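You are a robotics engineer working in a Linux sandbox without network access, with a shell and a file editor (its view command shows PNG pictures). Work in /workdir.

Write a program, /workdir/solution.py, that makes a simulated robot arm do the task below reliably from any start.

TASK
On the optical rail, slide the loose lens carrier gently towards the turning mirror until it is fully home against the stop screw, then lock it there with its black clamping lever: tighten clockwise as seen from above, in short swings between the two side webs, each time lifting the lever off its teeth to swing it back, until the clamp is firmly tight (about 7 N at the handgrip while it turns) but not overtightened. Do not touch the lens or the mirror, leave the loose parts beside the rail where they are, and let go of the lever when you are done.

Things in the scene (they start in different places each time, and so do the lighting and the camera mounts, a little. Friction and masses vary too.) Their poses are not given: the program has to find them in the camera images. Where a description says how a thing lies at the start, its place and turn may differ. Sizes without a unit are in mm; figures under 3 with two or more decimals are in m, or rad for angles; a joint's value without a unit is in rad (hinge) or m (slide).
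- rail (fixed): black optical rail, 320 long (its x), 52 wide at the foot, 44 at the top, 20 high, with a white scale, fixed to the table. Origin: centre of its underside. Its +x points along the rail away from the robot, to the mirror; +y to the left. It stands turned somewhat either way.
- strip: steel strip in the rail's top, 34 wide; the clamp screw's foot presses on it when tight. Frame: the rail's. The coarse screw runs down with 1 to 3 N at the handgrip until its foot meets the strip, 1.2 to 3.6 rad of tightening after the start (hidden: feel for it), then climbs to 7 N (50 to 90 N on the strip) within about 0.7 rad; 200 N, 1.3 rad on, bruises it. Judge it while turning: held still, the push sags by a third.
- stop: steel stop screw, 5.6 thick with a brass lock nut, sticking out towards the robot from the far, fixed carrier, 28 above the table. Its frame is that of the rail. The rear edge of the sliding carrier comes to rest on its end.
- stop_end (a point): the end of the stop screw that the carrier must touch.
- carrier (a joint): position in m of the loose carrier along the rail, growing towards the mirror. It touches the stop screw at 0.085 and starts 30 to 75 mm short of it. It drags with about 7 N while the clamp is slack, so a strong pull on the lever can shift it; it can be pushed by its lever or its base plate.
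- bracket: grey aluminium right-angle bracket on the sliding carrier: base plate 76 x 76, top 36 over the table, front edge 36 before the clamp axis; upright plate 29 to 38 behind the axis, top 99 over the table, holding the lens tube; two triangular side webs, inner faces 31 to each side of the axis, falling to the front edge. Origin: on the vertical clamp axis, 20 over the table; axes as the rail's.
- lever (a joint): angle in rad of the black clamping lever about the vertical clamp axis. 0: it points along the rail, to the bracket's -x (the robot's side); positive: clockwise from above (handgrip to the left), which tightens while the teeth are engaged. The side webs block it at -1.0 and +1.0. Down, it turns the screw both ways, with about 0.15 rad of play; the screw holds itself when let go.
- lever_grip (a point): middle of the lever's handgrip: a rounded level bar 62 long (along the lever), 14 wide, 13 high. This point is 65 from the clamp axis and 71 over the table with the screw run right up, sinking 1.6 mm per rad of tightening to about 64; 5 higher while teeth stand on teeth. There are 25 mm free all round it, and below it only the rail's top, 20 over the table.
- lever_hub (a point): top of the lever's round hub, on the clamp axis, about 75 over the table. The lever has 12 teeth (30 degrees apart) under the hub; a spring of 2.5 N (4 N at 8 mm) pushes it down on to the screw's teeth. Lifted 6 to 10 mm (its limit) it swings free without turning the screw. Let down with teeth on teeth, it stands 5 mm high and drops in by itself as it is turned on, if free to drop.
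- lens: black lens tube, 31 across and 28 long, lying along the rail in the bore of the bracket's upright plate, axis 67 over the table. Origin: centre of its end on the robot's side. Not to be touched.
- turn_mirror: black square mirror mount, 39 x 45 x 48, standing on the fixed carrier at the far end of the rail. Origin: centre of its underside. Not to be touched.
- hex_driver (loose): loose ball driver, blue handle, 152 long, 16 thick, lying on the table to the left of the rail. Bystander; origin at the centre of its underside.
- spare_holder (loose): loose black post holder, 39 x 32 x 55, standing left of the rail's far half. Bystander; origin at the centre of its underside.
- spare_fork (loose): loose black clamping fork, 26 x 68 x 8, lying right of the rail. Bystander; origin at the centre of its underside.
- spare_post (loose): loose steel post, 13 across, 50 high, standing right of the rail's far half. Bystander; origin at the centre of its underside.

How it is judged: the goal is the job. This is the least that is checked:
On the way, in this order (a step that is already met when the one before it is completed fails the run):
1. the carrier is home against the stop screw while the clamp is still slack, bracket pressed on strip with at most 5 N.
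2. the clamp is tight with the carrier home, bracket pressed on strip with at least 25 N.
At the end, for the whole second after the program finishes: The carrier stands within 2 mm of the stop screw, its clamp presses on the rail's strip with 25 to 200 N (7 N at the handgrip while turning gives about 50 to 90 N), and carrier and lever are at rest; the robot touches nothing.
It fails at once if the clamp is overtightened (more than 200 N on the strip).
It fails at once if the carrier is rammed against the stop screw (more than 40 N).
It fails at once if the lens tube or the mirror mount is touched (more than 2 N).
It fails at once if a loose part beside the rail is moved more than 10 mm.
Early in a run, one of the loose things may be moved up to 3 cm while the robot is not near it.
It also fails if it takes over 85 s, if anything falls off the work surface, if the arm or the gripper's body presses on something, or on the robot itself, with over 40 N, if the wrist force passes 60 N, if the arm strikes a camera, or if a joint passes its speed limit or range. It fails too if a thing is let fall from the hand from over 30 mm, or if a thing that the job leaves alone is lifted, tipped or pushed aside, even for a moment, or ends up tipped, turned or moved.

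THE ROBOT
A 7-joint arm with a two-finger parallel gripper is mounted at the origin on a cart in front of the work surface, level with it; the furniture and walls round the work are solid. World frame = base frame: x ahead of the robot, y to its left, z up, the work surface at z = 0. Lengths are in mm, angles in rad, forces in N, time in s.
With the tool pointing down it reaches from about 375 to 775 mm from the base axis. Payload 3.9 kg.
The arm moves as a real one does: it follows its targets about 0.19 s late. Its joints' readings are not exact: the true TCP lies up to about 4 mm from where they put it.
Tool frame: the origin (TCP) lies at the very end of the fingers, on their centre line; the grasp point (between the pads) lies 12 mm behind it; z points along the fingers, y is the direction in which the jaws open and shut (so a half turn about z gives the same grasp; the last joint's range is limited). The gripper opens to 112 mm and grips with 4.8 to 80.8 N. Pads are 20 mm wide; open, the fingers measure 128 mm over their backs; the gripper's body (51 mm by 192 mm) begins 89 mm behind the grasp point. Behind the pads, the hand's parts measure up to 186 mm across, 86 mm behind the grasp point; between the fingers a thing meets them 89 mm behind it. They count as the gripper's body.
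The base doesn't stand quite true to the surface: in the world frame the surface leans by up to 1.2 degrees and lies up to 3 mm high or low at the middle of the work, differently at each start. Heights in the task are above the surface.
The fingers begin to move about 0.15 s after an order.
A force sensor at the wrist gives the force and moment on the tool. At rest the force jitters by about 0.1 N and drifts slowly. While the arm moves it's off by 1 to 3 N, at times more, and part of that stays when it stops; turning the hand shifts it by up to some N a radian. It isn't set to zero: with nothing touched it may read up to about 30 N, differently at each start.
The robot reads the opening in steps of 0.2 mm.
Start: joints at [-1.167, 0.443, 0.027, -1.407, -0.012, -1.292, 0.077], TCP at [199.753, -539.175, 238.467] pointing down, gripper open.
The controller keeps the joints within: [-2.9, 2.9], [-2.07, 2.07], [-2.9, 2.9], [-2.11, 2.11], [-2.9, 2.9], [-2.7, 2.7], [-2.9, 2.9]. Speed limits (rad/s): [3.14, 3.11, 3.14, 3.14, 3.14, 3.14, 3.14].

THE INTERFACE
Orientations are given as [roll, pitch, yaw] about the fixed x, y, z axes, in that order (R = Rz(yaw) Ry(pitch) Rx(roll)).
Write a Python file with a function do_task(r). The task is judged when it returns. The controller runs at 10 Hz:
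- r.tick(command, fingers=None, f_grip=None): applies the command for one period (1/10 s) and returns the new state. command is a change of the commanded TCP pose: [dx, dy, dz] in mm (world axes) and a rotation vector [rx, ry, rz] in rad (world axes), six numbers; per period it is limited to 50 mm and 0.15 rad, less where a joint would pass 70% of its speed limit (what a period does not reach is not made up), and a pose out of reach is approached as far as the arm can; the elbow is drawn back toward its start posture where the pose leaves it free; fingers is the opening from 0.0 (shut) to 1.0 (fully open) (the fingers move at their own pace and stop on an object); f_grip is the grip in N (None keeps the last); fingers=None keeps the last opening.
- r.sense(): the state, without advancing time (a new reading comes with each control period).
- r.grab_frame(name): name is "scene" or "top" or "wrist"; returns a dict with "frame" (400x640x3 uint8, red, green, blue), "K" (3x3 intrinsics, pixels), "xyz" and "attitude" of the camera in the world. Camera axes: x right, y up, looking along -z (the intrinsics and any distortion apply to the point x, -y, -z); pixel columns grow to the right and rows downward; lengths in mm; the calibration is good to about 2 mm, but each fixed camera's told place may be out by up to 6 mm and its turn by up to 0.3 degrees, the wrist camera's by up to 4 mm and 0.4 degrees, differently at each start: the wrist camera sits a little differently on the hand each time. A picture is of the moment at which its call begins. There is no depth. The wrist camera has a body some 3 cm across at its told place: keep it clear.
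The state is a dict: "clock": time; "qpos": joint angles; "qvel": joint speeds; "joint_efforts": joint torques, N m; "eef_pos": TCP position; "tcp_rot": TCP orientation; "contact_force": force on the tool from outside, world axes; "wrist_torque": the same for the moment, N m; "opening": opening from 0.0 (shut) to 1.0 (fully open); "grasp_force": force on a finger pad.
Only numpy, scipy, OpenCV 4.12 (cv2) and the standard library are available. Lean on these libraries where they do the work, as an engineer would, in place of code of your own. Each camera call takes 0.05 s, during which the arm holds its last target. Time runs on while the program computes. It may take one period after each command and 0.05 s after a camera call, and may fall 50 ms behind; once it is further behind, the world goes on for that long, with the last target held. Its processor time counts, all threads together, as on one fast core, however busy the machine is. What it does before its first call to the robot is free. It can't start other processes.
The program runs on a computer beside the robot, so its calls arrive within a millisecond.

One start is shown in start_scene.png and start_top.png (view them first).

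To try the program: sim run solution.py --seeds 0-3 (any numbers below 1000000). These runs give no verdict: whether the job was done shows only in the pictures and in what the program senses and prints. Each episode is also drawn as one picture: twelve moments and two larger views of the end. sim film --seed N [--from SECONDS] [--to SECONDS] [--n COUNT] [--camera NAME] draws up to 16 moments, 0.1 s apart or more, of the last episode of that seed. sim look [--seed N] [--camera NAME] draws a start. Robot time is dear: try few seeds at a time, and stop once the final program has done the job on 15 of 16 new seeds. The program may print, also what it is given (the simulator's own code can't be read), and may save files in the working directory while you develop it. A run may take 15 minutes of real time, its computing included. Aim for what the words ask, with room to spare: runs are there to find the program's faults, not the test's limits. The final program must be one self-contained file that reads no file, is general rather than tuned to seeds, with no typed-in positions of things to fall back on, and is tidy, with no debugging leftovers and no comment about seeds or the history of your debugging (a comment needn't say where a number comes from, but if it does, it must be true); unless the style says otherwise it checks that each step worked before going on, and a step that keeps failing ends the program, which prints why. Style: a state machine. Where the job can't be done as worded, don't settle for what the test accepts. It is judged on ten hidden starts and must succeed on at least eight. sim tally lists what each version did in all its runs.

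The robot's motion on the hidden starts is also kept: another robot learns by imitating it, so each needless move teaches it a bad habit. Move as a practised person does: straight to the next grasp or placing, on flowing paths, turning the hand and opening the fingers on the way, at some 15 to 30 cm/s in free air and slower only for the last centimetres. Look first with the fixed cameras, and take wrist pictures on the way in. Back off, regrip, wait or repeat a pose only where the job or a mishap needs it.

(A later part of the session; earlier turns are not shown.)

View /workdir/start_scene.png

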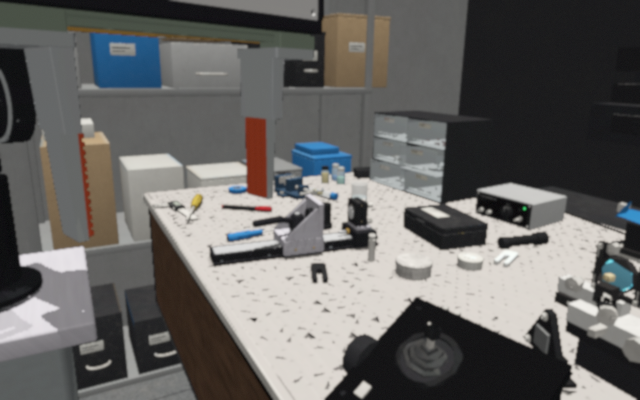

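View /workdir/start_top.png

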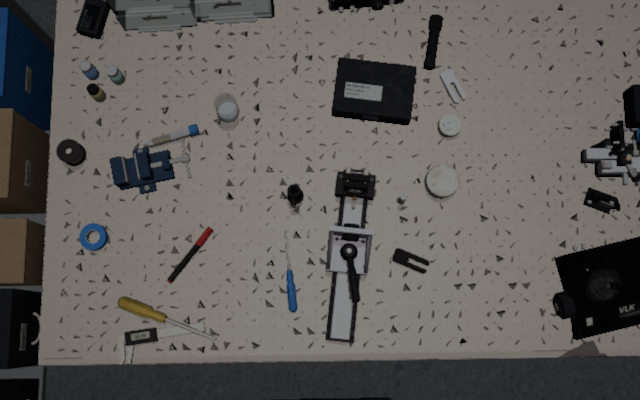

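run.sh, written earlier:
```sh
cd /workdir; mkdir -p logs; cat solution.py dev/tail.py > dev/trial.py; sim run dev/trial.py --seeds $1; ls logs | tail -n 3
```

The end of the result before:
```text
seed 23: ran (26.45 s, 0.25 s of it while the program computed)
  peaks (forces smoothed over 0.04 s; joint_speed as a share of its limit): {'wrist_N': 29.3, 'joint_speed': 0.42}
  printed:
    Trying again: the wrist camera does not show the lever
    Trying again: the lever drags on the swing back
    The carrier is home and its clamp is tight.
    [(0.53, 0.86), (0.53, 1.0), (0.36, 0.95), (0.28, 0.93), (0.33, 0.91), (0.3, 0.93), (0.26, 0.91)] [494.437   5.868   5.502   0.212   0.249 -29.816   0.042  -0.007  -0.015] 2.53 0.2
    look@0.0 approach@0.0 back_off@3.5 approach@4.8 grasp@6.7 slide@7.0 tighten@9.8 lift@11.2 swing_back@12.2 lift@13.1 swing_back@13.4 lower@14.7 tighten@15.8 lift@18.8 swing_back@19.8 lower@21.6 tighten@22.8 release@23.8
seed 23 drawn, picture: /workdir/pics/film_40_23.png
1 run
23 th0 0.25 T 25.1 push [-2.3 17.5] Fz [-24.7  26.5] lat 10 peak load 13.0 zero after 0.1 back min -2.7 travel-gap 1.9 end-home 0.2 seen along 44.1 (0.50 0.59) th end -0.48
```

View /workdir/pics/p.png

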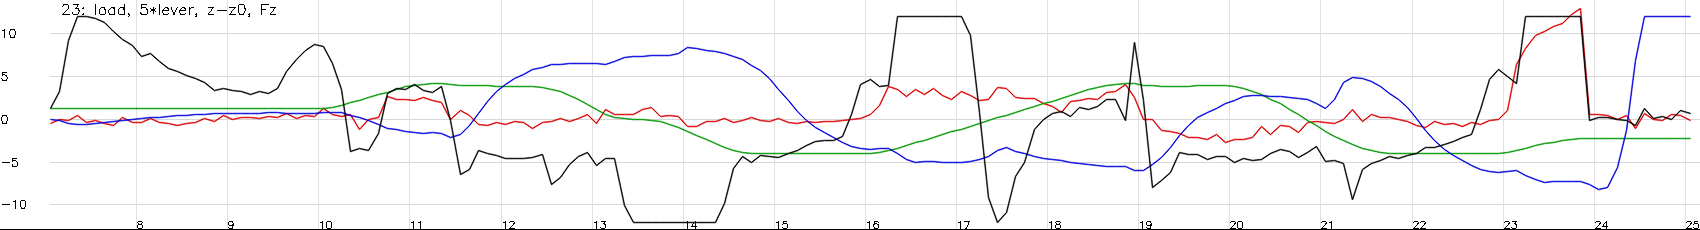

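```bash
cd /workdir; md5sum solution.py; bash dev/run.sh 100-107 | grep -v -e drawn -e printed -e look@; python3 dev/sum.py 24 31
```

View /workdir/pics/p.png

View /workdir/pics/q.png

```text
3690f0debbbb97e868fb6b319fda4bc0  solution.py
seed 100: ran (28.04 s, 0.29 s of it while the program computed)
  peaks (forces smoothed over 0.04 s; joint_speed as a share of its limit): {'wrist_N': 23.32, 'joint_speed': 0.44}
    The carrier is home and its clamp is tight.
    [(0.61, 0.98), (0.5, 0.91), (0.5, 0.93), (0.59, 0.95)] [499.785  55.156   5.523  -0.433   0.766  13.62   -1.608  -0.006  -0.005] 3.59 0.2
seed 101: ran (25.02 s, 0.27 s of it while the program computed)
  peaks (forces smoothed over 0.04 s; joint_speed as a share of its limit): {'wrist_N': 30.48, 'joint_speed': 0.41}
    The carrier is home and its clamp is tight.
    [(0.5, 0.93), (0.4, 1.0), (0.28, 0.86), (0.3, 1.0)] [556.909  -1.118   2.176   0.378  -0.208  -9.68    5.07   -0.014  -0.004] 4.0 0.19
seed 102: ran (25.42 s, 0.27 s of it while the program computed)
  peaks (forces smoothed over 0.04 s; joint_speed as a share of its limit): {'wrist_N': 30.99, 'joint_speed': 0.42}
    The carrier is home and its clamp is tight.
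    [(0.61, 0.89), (0.49, 0.93), (0.51, 0.89), (0.59, 0.95)] [542.741  39.338   3.518   0.332  -0.566   8.832   4.926   0.009  -0.001] 4.32 0.22
seed 103: ran (23.53 s, 0.28 s of it while the program computed)
  peaks (forces smoothed over 0.04 s; joint_speed as a share of its limit): {'wrist_N': 30.18, 'joint_speed': 0.41}
    The carrier is home and its clamp is tight.
    [(0.62, 0.98), (0.41, 0.93), (0.5, 0.98), (0.54, 1.0)] [466.5   -34.696   0.702   0.237  -0.742 -23.525   0.541   0.     -0.003] 3.45 0.18
seed 104: ran (25.33 s, 0.28 s of it while the program computed)
  peaks (forces smoothed over 0.04 s; joint_speed as a share of its limit): {'wrist_N': 19.25, 'joint_speed': 0.43}
    The carrier is home and its clamp is tight.
    [(0.55, 0.89), (0.36, 0.86), (0.47, 0.93), (0.38, 0.89)] [491.375  33.02    3.852   0.026  -0.376  -6.057   1.225   0.011   0.008] 4.17 0.24
seed 105: ran (24.43 s, 0.28 s of it while the program computed)
  peaks (forces smoothed over 0.04 s; joint_speed as a share of its limit): {'wrist_N': 20.57, 'joint_speed': 0.43}
    The carrier is home and its clamp is tight.
    [(0.53, 0.91), (0.51, 0.91), (0.45, 0.82), (0.41, 0.89)] [500.179  25.026   9.881  -0.039   0.17    1.593   2.902   0.003  -0.006] 3.61 0.18
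seed 106: ran (24.78 s, 0.23 s of it while the program computed)
  peaks (forces smoothed over 0.04 s; joint_speed as a share of its limit): {'wrist_N': 30.09, 'joint_speed': 0.41}
    The carrier is home and its clamp is tight.
    [(0.57, 0.91), (0.28, 0.84), (0.33, 0.91), (0.29, 0.93)] [459.943 -79.118   0.353   0.308  -0.383 -30.566   1.604   0.007  -0.   ] 4.17 0.23
seed 107: ran (27.51 s, 0.26 s of it while the program computed)
  peaks (forces smoothed over 0.04 s; joint_speed as a share of its limit): {'wrist_N': 21.26, 'joint_speed': 0.43}
    The carrier is home and its clamp is tight.
    [(0.61, 0.93), (0.51, 1.0), (0.53, 0.93), (0.5, 0.98)] [471.662 -35.561   2.925  -0.025   0.654 -17.427  -1.871  -0.01   -0.005] 3.62 0.24
8 run
029.pkl
030.pkl
031.pkl
24 th0 -0.74 T 22.1 push [ 2.4 18.6] Fz [-14.2  25.9] lat 7 peak load 12.5 zero after 0.3 back min -1.2 travel-gap 0.8 end-home 0.4 seen along 48.5 (0.33 0.91) th end 0.51
25 th0 -0.57 T 24.0 push [ 1.7 18.2] Fz [-19.1  25.4] lat 8 peak load 11.5 zero after 0.8 back min -2.2 travel-gap 0.2 end-home 0.5 seen along 45.3 (0.36 0.91) th end 0.51
26 th0 -0.21 T 23.6 push [ 0.5 18.5] Fz [-18.7  25.9] lat 9 peak load 12.9 zero after 0.6 back min -1.3 travel-gap -0.1 end-home 1.1 seen along 39.6 (0.35 0.98) th end 0.54
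27 th0 0.77 T 26.6 push [ 2.1 16.4] Fz [-9.1 16.5] lat 7 peak load 12.4 zero after 0.0 back min -1.7 travel-gap 2.0 end-home -0.7 seen along 43.7 (0.38 0.91) th end 0.54
28 th0 -0.38 T 23.9 push [ 3.4 17. ] Fz [-6.2 10.4] lat 10 peak load 12.9 zero after 0.6 back min -2.1 travel-gap 1.1 end-home 0.0 seen along 42.0 (0.39 0.61) th end 0.53
29 th0 -0.38 T 23.4 push [ 2.2 19.6] Fz [-17.8  25.1] lat 6 peak load 12.7 zero after 0.9 back min -1.9 travel-gap -0.0 end-home 0.5 seen along 40.9 (0.36 0.93) th end 0.53
30 th0 0.17 T 23.0 push [ 3.2 16.7] Fz [-21.2   8.6] lat 9 peak load 12.6 zero after 0.6 back min -1.5 travel-gap 0.8 end-home -0.3 seen along 48.1 (0.36 0.98) th end 0.53
31 th0 0.65 T 26.1 push [ 3.9 16.2] Fz [-11.9  14.4] lat 6 peak load 13.7 zero after 0.3 back min -1.7 travel-gap 2.5 end-home -0.4 seen along 41.9 (0.35 0.48) th end 0.57
```

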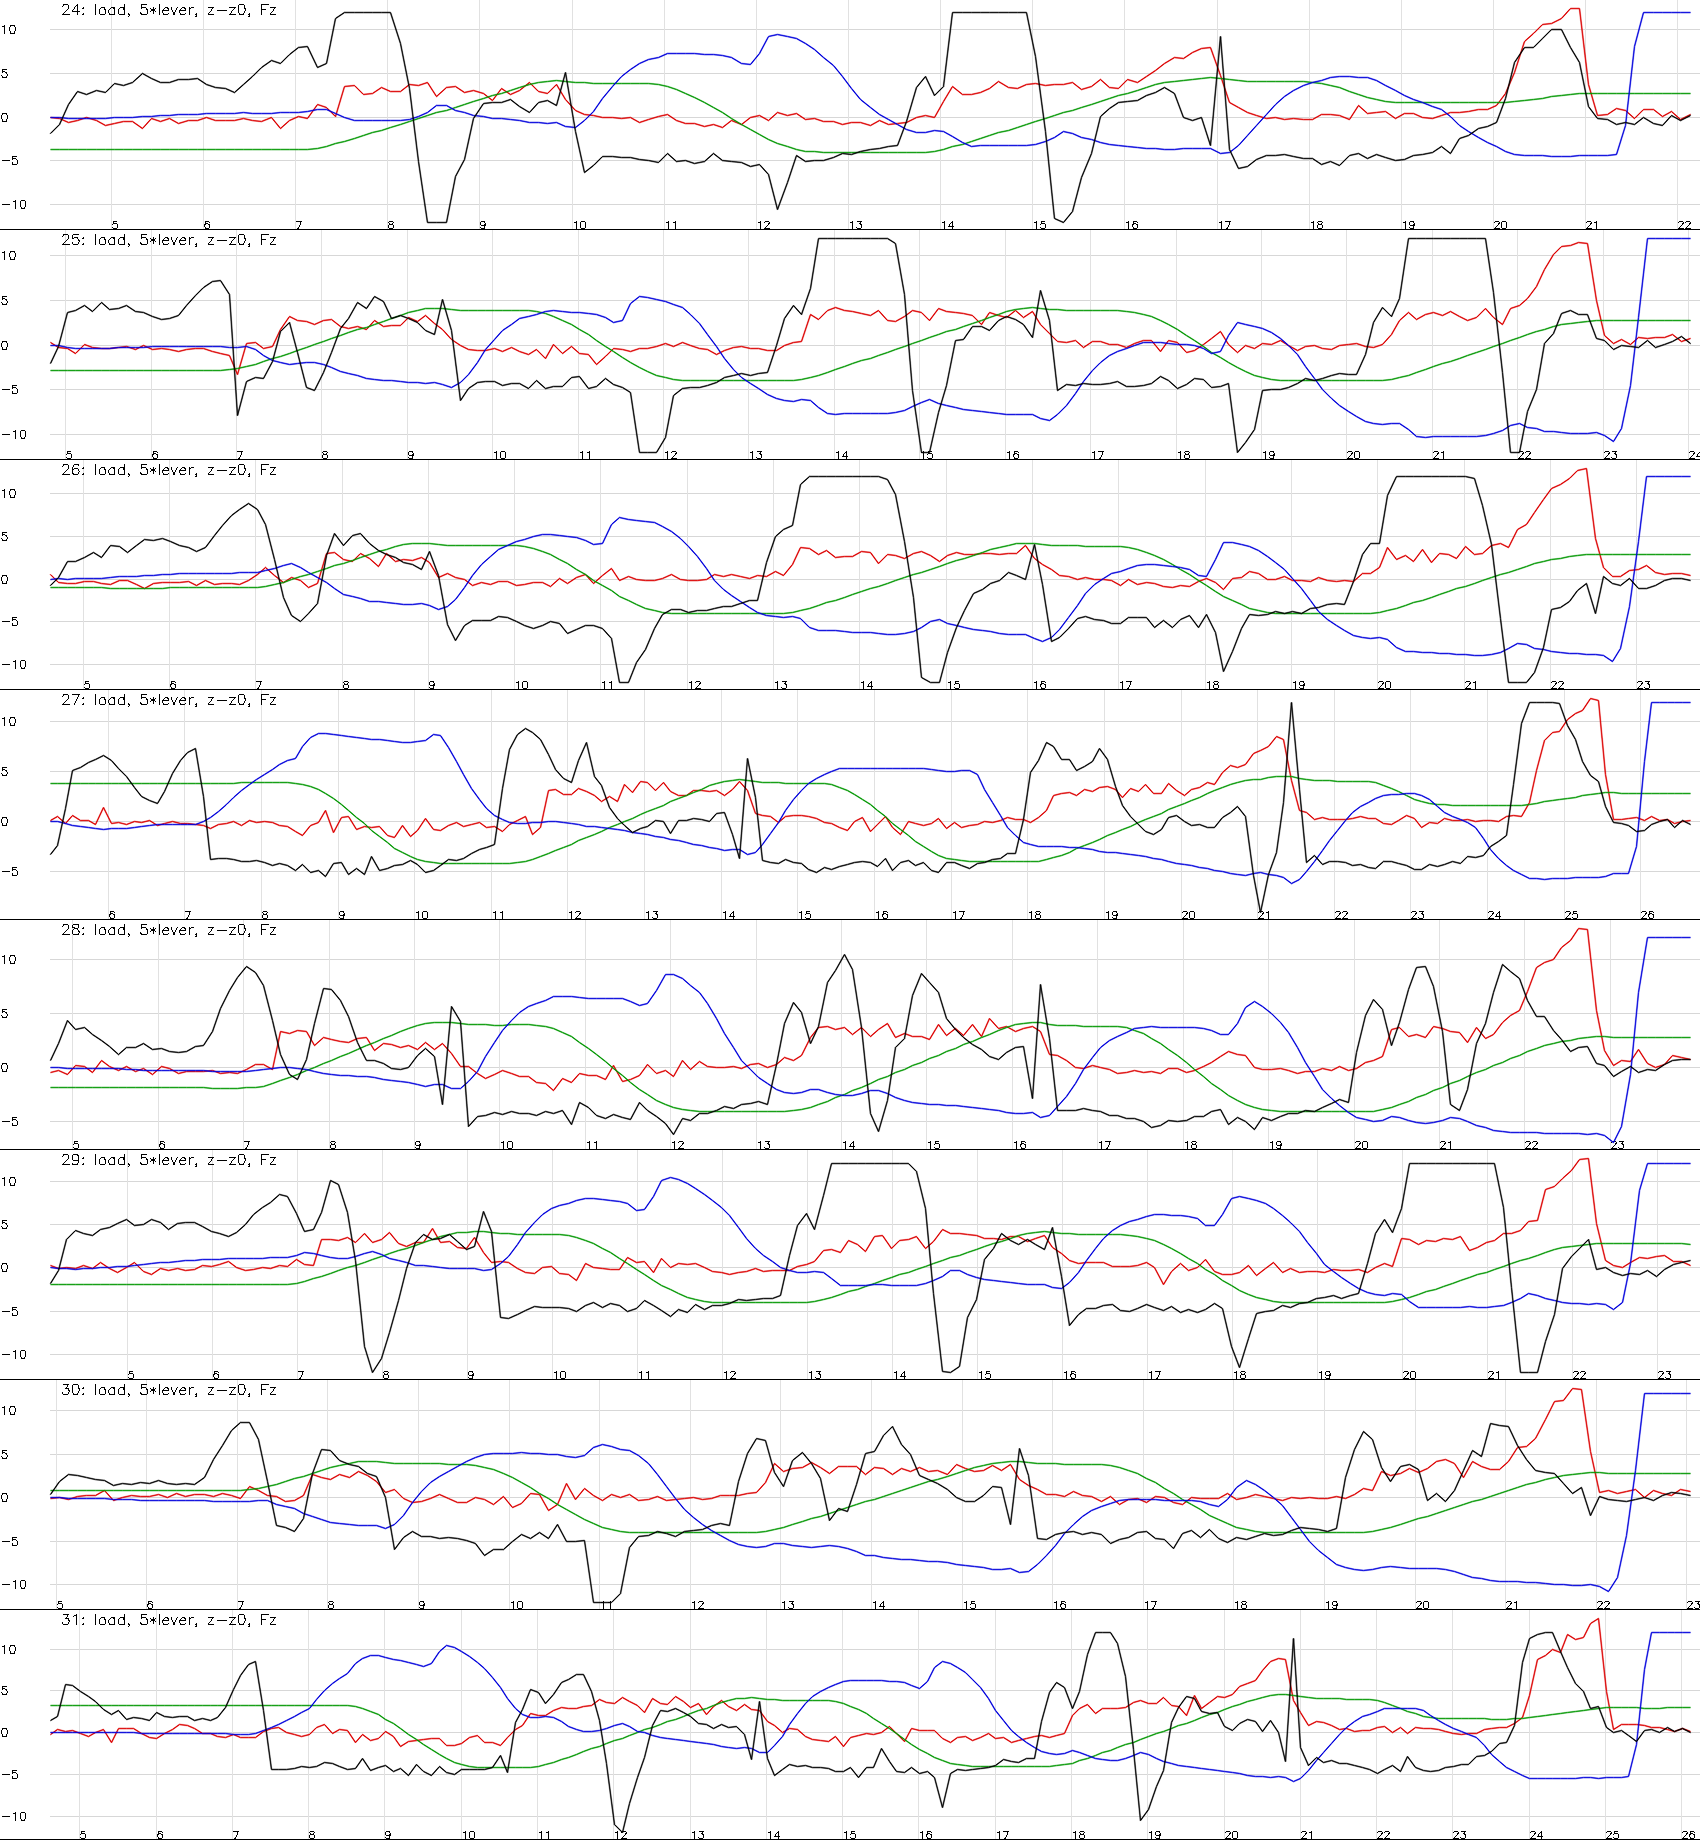

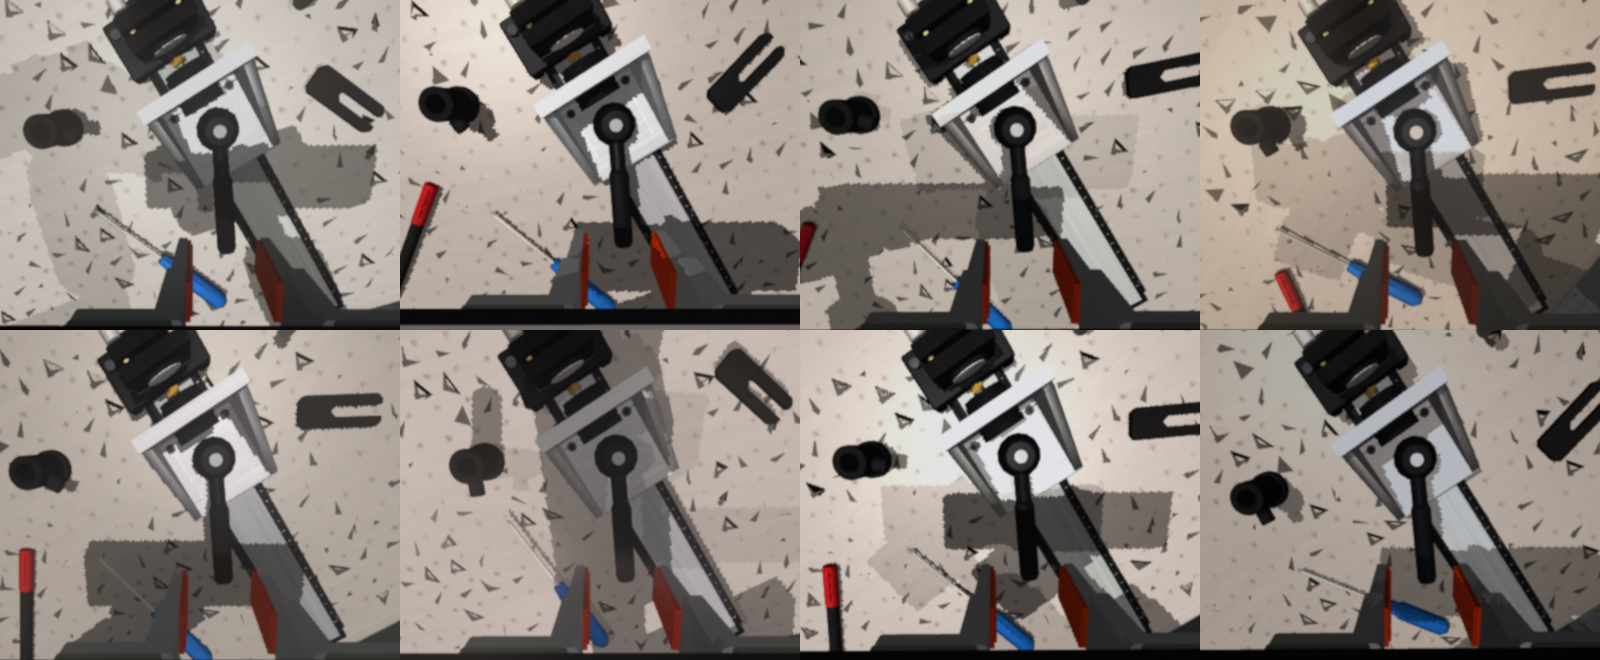

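```bash
cd /workdir; bash dev/run.sh 108-115 | grep -v -e printed -e look@; python3 dev/sum.py 32 39
```

View /workdir/pics/p.png

View /workdir/pics/q.png

```text
seed 108: ran (18.54 s, 0.29 s of it while the program computed)
  peaks (forces smoothed over 0.04 s; joint_speed as a share of its limit): {'wrist_N': 18.54, 'joint_speed': 0.42}
    The carrier is home and its clamp is tight.
    [(0.5, 0.89), (0.5, 0.84), (0.36, 0.82), (0.36, 0.86)] [536.23   65.91    4.343  -0.304   0.152 -26.822  -2.827   0.008  -0.026] 1.99 0.23
seed 109: ran (18.21 s, 0.26 s of it while the program computed)
  peaks (forces smoothed over 0.04 s; joint_speed as a share of its limit): {'wrist_N': 16.76, 'joint_speed': 0.42}
    The carrier is home and its clamp is tight.
    [(0.6, 0.93), (0.4, 0.89), (0.51, 0.95), (0.57, 0.93)] [554.834  38.824   4.832  -0.288  -0.626  -7.032   2.525  -0.014  -0.009] 2.24 0.22
seed 110: ran (21.94 s, 0.29 s of it while the program computed)
  peaks (forces smoothed over 0.04 s; joint_speed as a share of its limit): {'wrist_N': 27.38, 'joint_speed': 0.41}
    The carrier is home and its clamp is tight.
    [(0.59, 0.95), (0.54, 1.0), (0.49, 1.0), (0.4, 0.98)] [565.156 -18.216   3.87   -0.007   0.55    5.66   -0.164   0.002  -0.023] 2.47 0.22
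seed 111: ran (23.32 s, 0.27 s of it while the program computed)
  peaks (forces smoothed over 0.04 s; joint_speed as a share of its limit): {'wrist_N': 17.85, 'joint_speed': 0.44}
    The carrier is home and its clamp is tight.
    [(0.53, 1.0), (0.47, 1.0), (0.38, 0.98), (0.56, 1.0)] [542.253  44.09    5.99   -0.042   0.029   6.985  -1.448  -0.004  -0.004] 3.23 0.24
seed 112: ran (18.33 s, 0.28 s of it while the program computed)
  peaks (forces smoothed over 0.04 s; joint_speed as a share of its limit): {'wrist_N': 21.33, 'joint_speed': 0.42}
    The carrier is home and its clamp is tight.
    [(0.5, 0.89), (0.35, 0.55), (0.29, 0.64), (0.21, 0.93)] [507.562  67.124   5.89   -0.202  -0.277 -30.483  -4.934  -0.001  -0.007] 2.42 0.22
seed 113: ran (18.67 s, 0.32 s of it while the program computed)
  peaks (forces smoothed over 0.04 s; joint_speed as a share of its limit): {'wrist_N': 29.88, 'joint_speed': 0.42}
    The carrier is home and its clamp is tight.
    [(0.59, 0.95), (0.45, 0.91), (0.51, 0.95), (0.56, 0.98)] [539.308   6.996   6.045   0.124  -0.507   7.312   2.71    0.007  -0.   ] 2.66 0.23
seed 114: ran (29.45 s, 0.3 s of it while the program computed)
  peaks (forces smoothed over 0.04 s; joint_speed as a share of its limit): {'wrist_N': 38.18, 'joint_speed': 0.43}
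    The carrier is home and its clamp is tight.
    [(0.6, 0.93), (0.54, 0.95), (0.5, 1.0), (0.42, 0.93)] [557.897  52.535   0.368  -0.139   0.549  -8.26    2.956  -0.015  -0.017] 4.08 0.21
seed 115: ran (25.07 s, 0.22 s of it while the program computed)
  peaks (forces smoothed over 0.04 s; joint_speed as a share of its limit): {'wrist_N': 32.0, 'joint_speed': 0.42}
    The carrier is home and its clamp is tight.
    [(0.51, 0.82), (0.31, 0.91), (0.31, 0.93), (0.25, 0.89)] [522.389   8.419   2.098   0.109  -0.153 -20.799   5.466  -0.001   0.001] 3.96 0.2
seed 108 drawn, picture: /workdir/pics/film_56_108.png
seed 109 drawn, picture: /workdir/pics/film_56_109.png
seed 110 drawn, picture: /workdir/pics/film_56_110.png
seed 111 drawn, picture: /workdir/pics/film_56_111.png
seed 112 drawn, picture: /workdir/pics/film_56_112.png
seed 113 drawn, picture: /workdir/pics/film_56_113.png
seed 114 drawn, picture: /workdir/pics/film_56_114.png
seed 115 drawn, picture: /workdir/pics/film_56_115.png
8 run
037.pkl
038.pkl
039.pkl
32 th0 0.15 T 17.1 push [ 3.  16.5] Fz [-6.   9.4] lat 7 peak load 12.7 zero after 0.8 back min -2.1 travel-gap 2.3 end-home -0.2 seen along 45.1 (0.40 0.89) th end 0.52
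33 th0 -0.63 T 16.8 push [ 4.1 16.3] Fz [-6.1  5.7] lat 8 peak load 11.9 zero after 0.1 back min -2.0 travel-gap 1.3 end-home -0.6 seen along 43.0 (0.36 1.00) th end -0.01
34 th0 0.55 T 20.5 push [ 3.7 17.7] Fz [-18.4  23.2] lat 7 peak load 11.6 zero after 0.0 back min -1.1 travel-gap 1.0 end-home 0.2 seen along 43.0 (0.39 1.00) th end -0.01
35 th0 0.03 T 21.9 push [ 4.8 15.6] Fz [-5.7  9.4] lat 9 peak load 12.7 zero after 0.6 back min -2.2 travel-gap 0.9 end-home -0.2 seen along 43.0 (0.36 1.00) th end 0.01
36 th0 -0.51 T 17.3 push [ 1.7 17.7] Fz [-21.8  24. ] lat 10 peak load 12.6 zero after 0.8 back min -2.5 travel-gap 1.4 end-home 0.4 seen along 45.8 (0.36 0.95) th end 0.52
37 th0 -0.28 T 16.9 push [ 4.  18.1] Fz [-5.3 11.7] lat 8 peak load 12.3 zero after 0.8 back min -1.8 travel-gap -2.9 end-home -0.4 seen along 46.4 (0.36 0.93) th end 0.51
38 th0 -0.15 T 23.7 push [ 2.1 18.6] Fz [-14.1  26.2] lat 9 peak load 13.2 zero after 0.1 back min -1.2 travel-gap 1.4 end-home 0.1 seen along 43.1 (0.38 0.93) th end 0.55
39 th0 0.55 T 28.1 push [ 0.8 17.9] Fz [-38.1   8.3] lat 6 peak load 12.0 zero after 0.1 back min -1.5 travel-gap 1.9 end-home 0.4 seen along 43.0 (0.36 0.98) th end -0.02
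```

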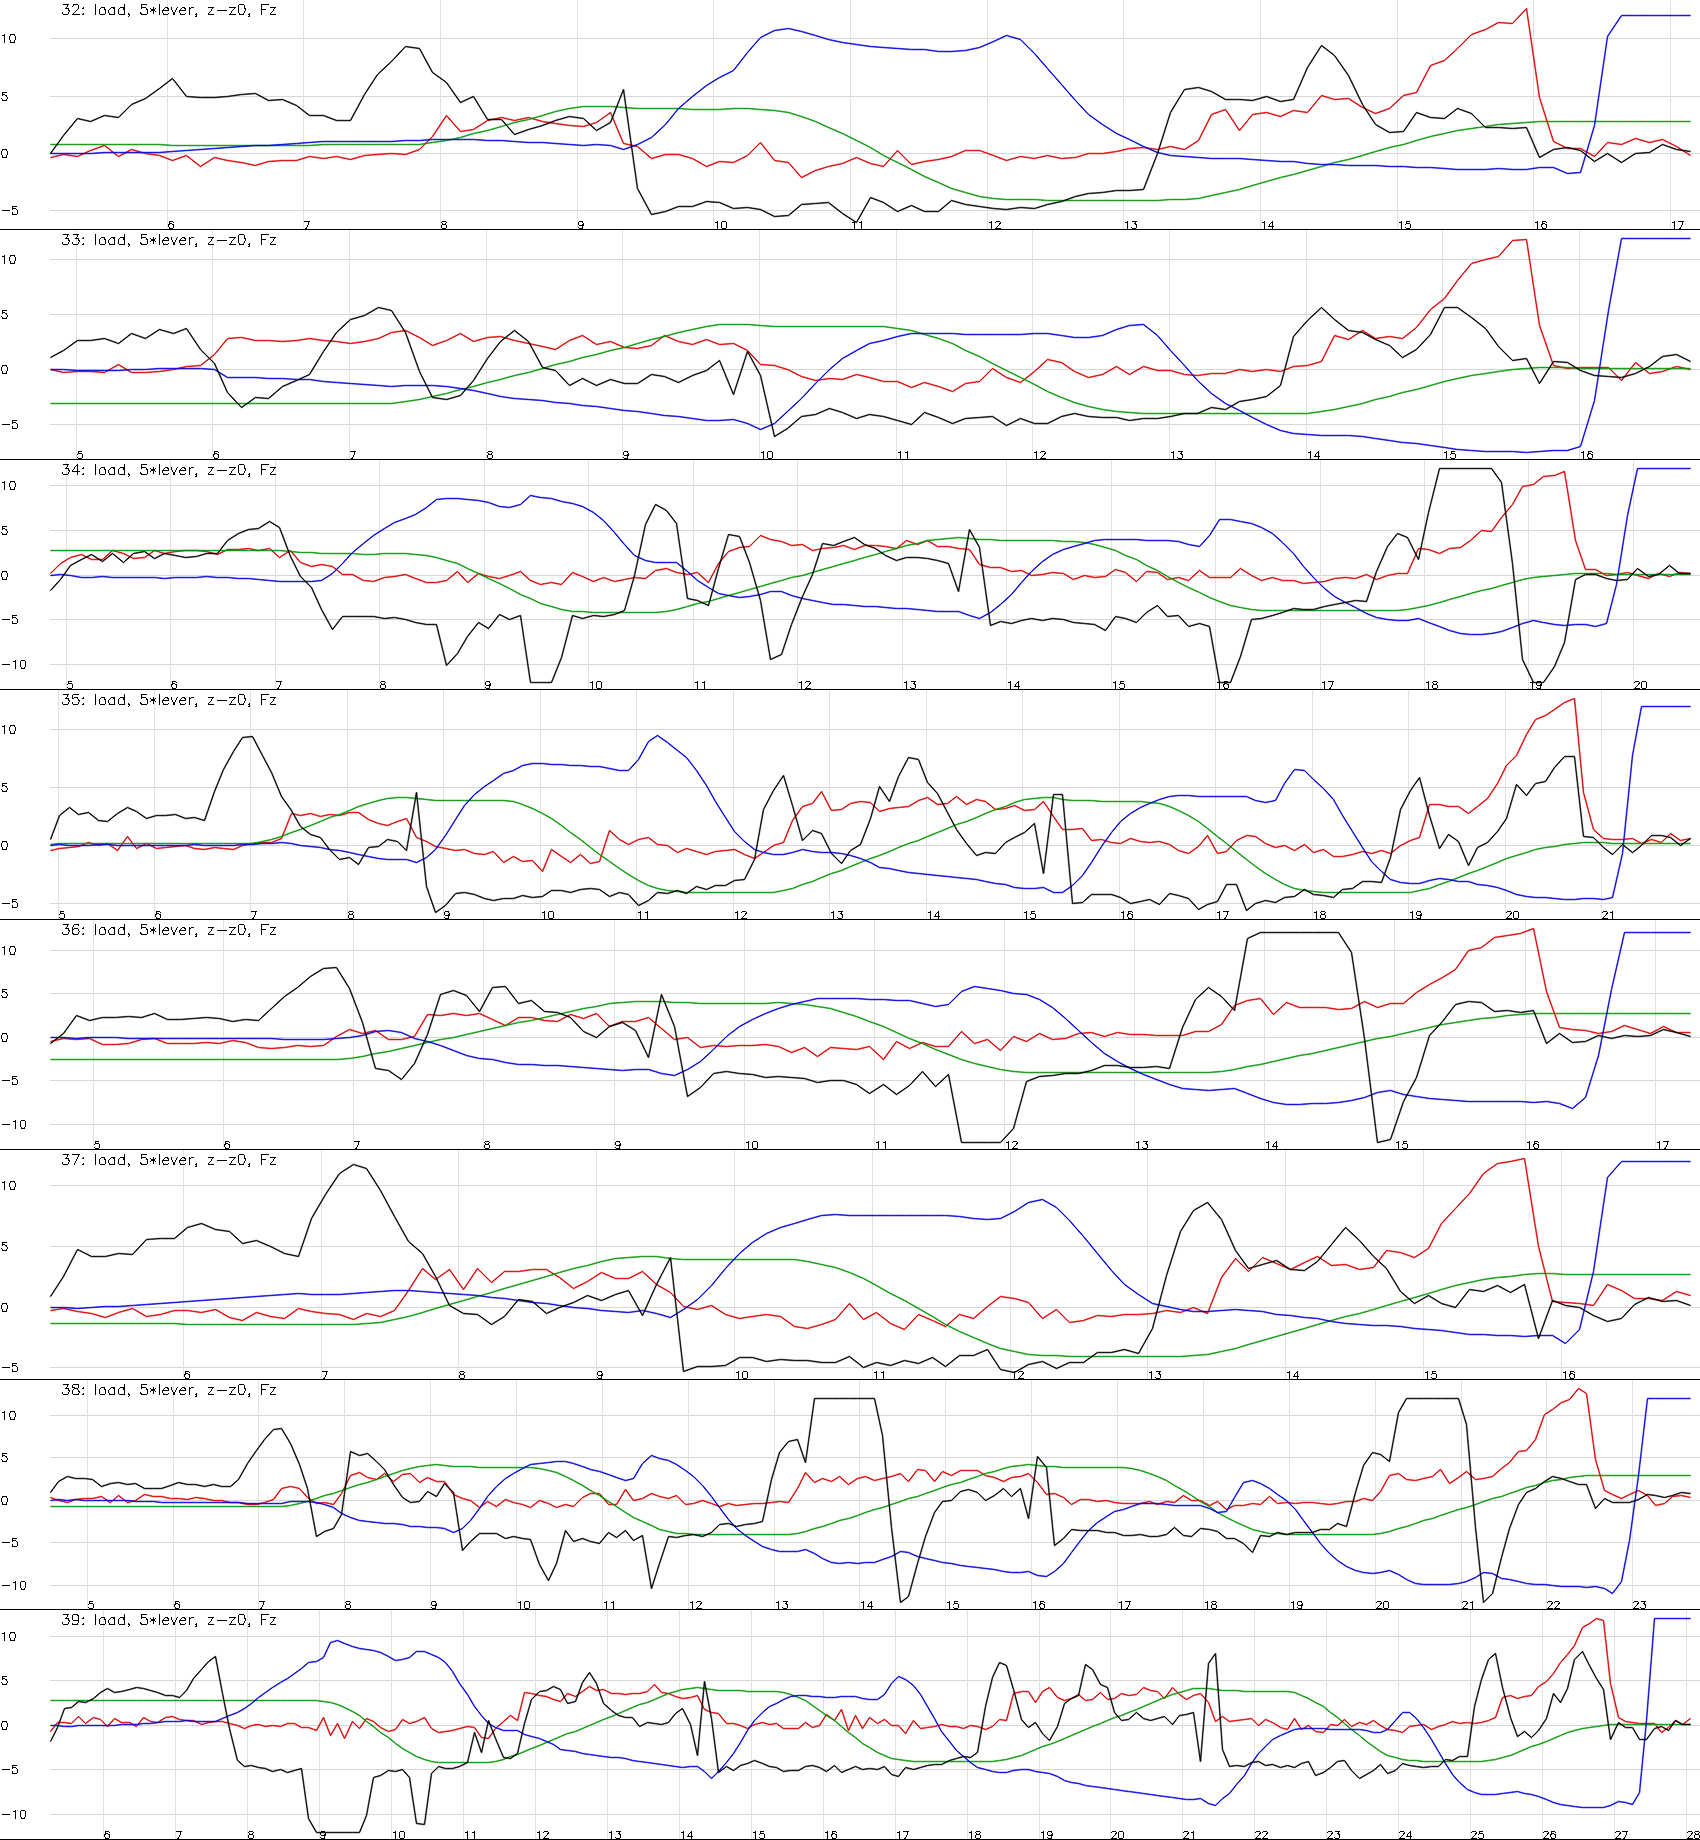

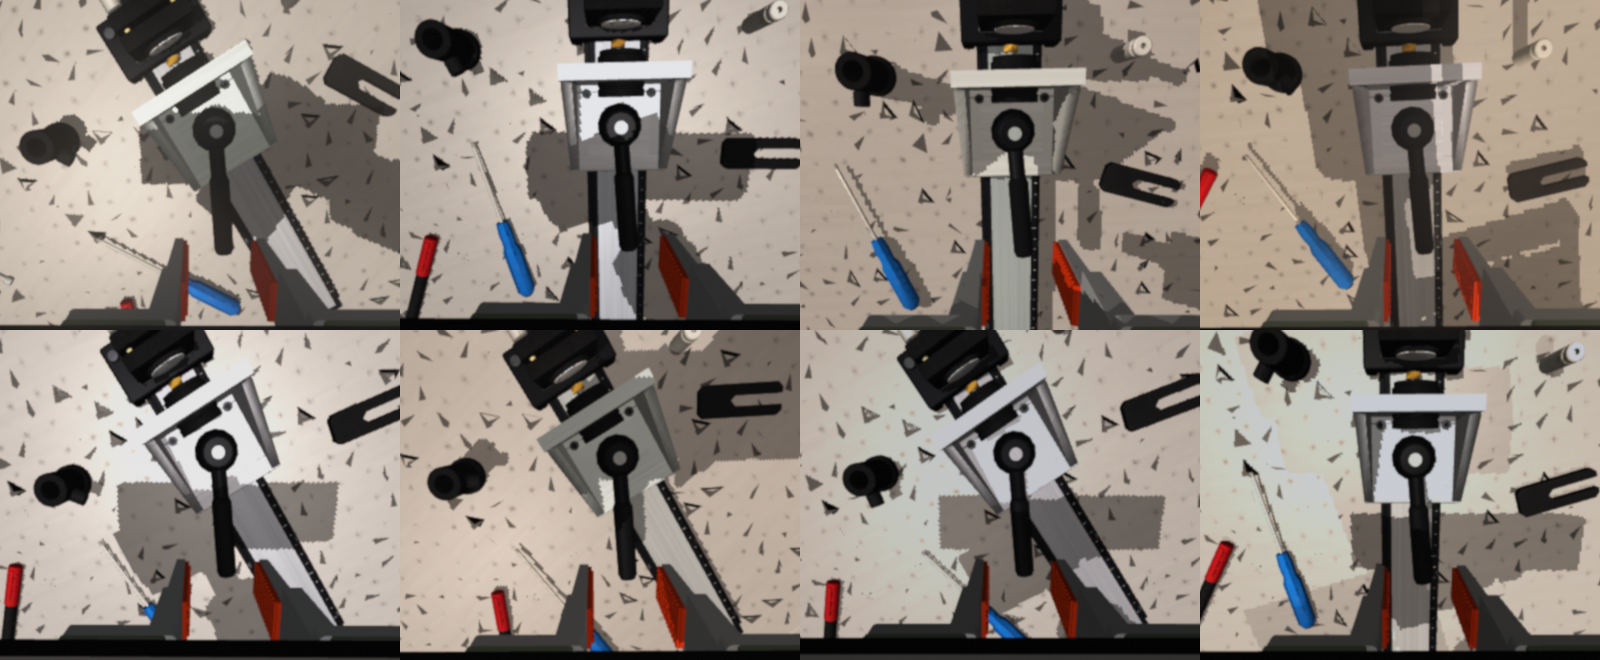

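```bash
cd /workdir; md5sum solution.py; sim run solution.py --seeds 116; grep -n -i -E "seed|debug|pickle|open\(" solution.py; awk 'length>110' solution.py; cp $(ls -t pics/film_*_116.png | head -1) pics/last.png; sim tally | tail -8
```

View /workdir/pics/last.png

```text
3690f0debbbb97e868fb6b319fda4bc0  solution.py
seed 116: ran (22.36 s, 0.31 s of it while the program computed)
  peaks (forces smoothed over 0.04 s; joint_speed as a share of its limit): {'wrist_N': 29.95, 'joint_speed': 0.43}
  printed:
    The carrier is home and its clamp is tight.
seed 116 drawn, picture: /workdir/pics/film_57_116.png
1 run
version 9, dev/char.py: 1 runs, on seeds 5; peak wrist force 25 N, highest fall 0 mm, largest shift of a thing to be left alone 0 mm
version 10, dev/char2.py: 1 runs, on seeds 5; peak wrist force 19 N, highest fall 0 mm, largest shift of a thing to be left alone 0 mm
version 11, dev/trial.py: 6 runs, on seeds 6-11; peak wrist force 30 N, highest fall 0 mm, largest shift of a thing to be left alone 0 mm
version 12, dev/trial.py: 6 runs, on seeds 8-9,11,20-22; peak wrist force 32 N, highest fall 0 mm, largest shift of a thing to be left alone 0 mm
version 13, dev/char.py: 1 runs, on seeds 23; peak wrist force 29 N, highest fall 0 mm, largest shift of a thing to be left alone 0 mm
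version 14, dev/char.py: 1 runs, on seeds 23; peak wrist force 29 N, highest fall 0 mm, largest shift of a thing to be left alone 0 mm
version 15, dev/trial.py: 16 runs, on seeds 100-115; peak wrist force 38 N, highest fall 0 mm, largest shift of a thing to be left alone 0 mm
version 16, solution.py as it stands: 1 runs, on seeds 116; peak wrist force 30 N, highest fall 0 mm, largest shift of a thing to be left alone 0 mm
```

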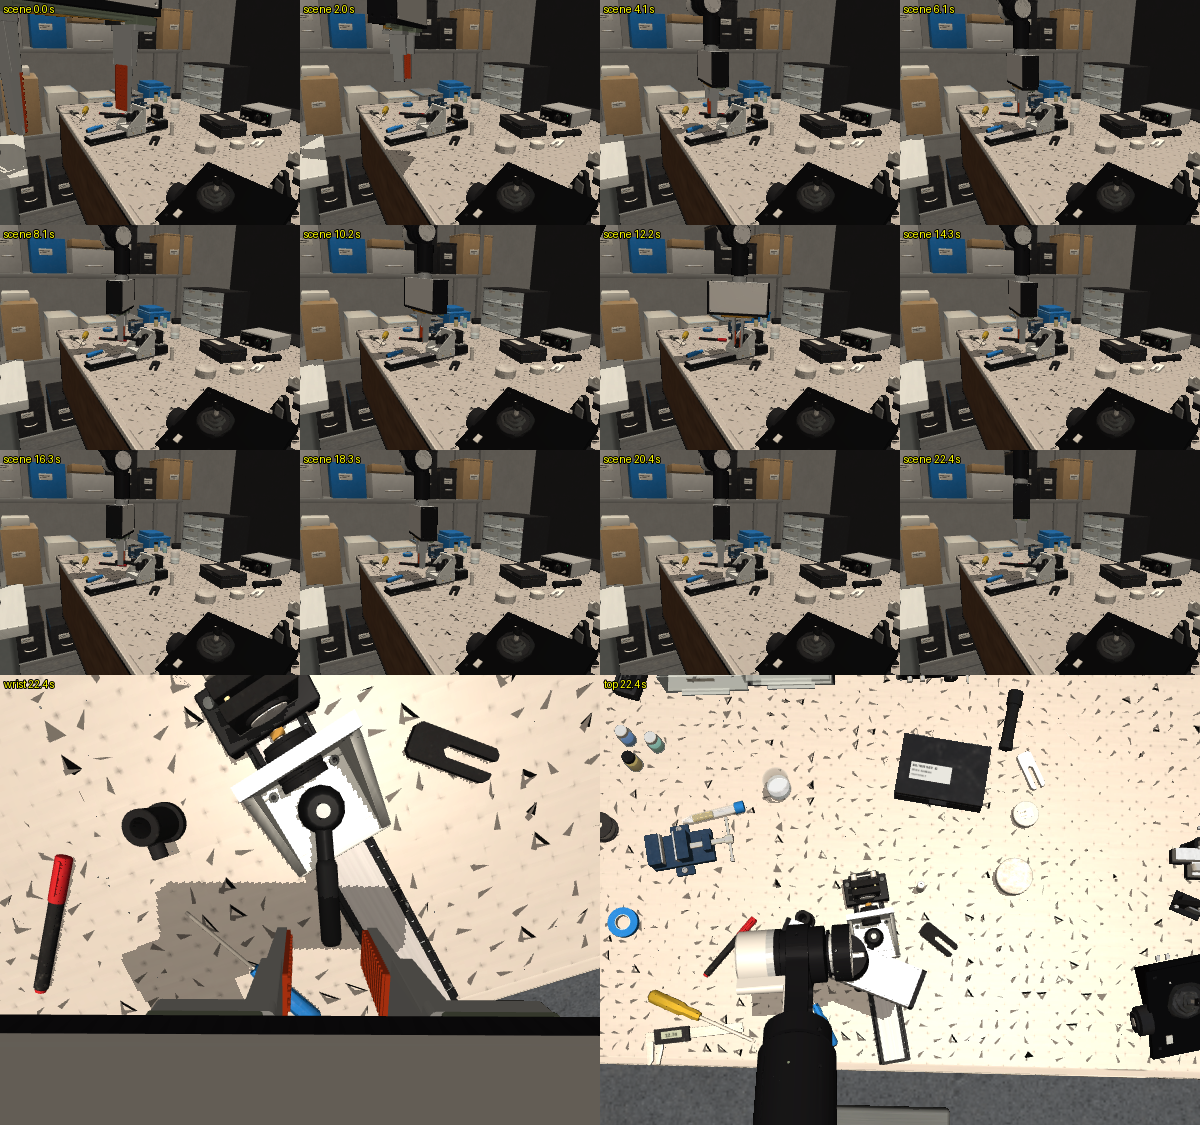

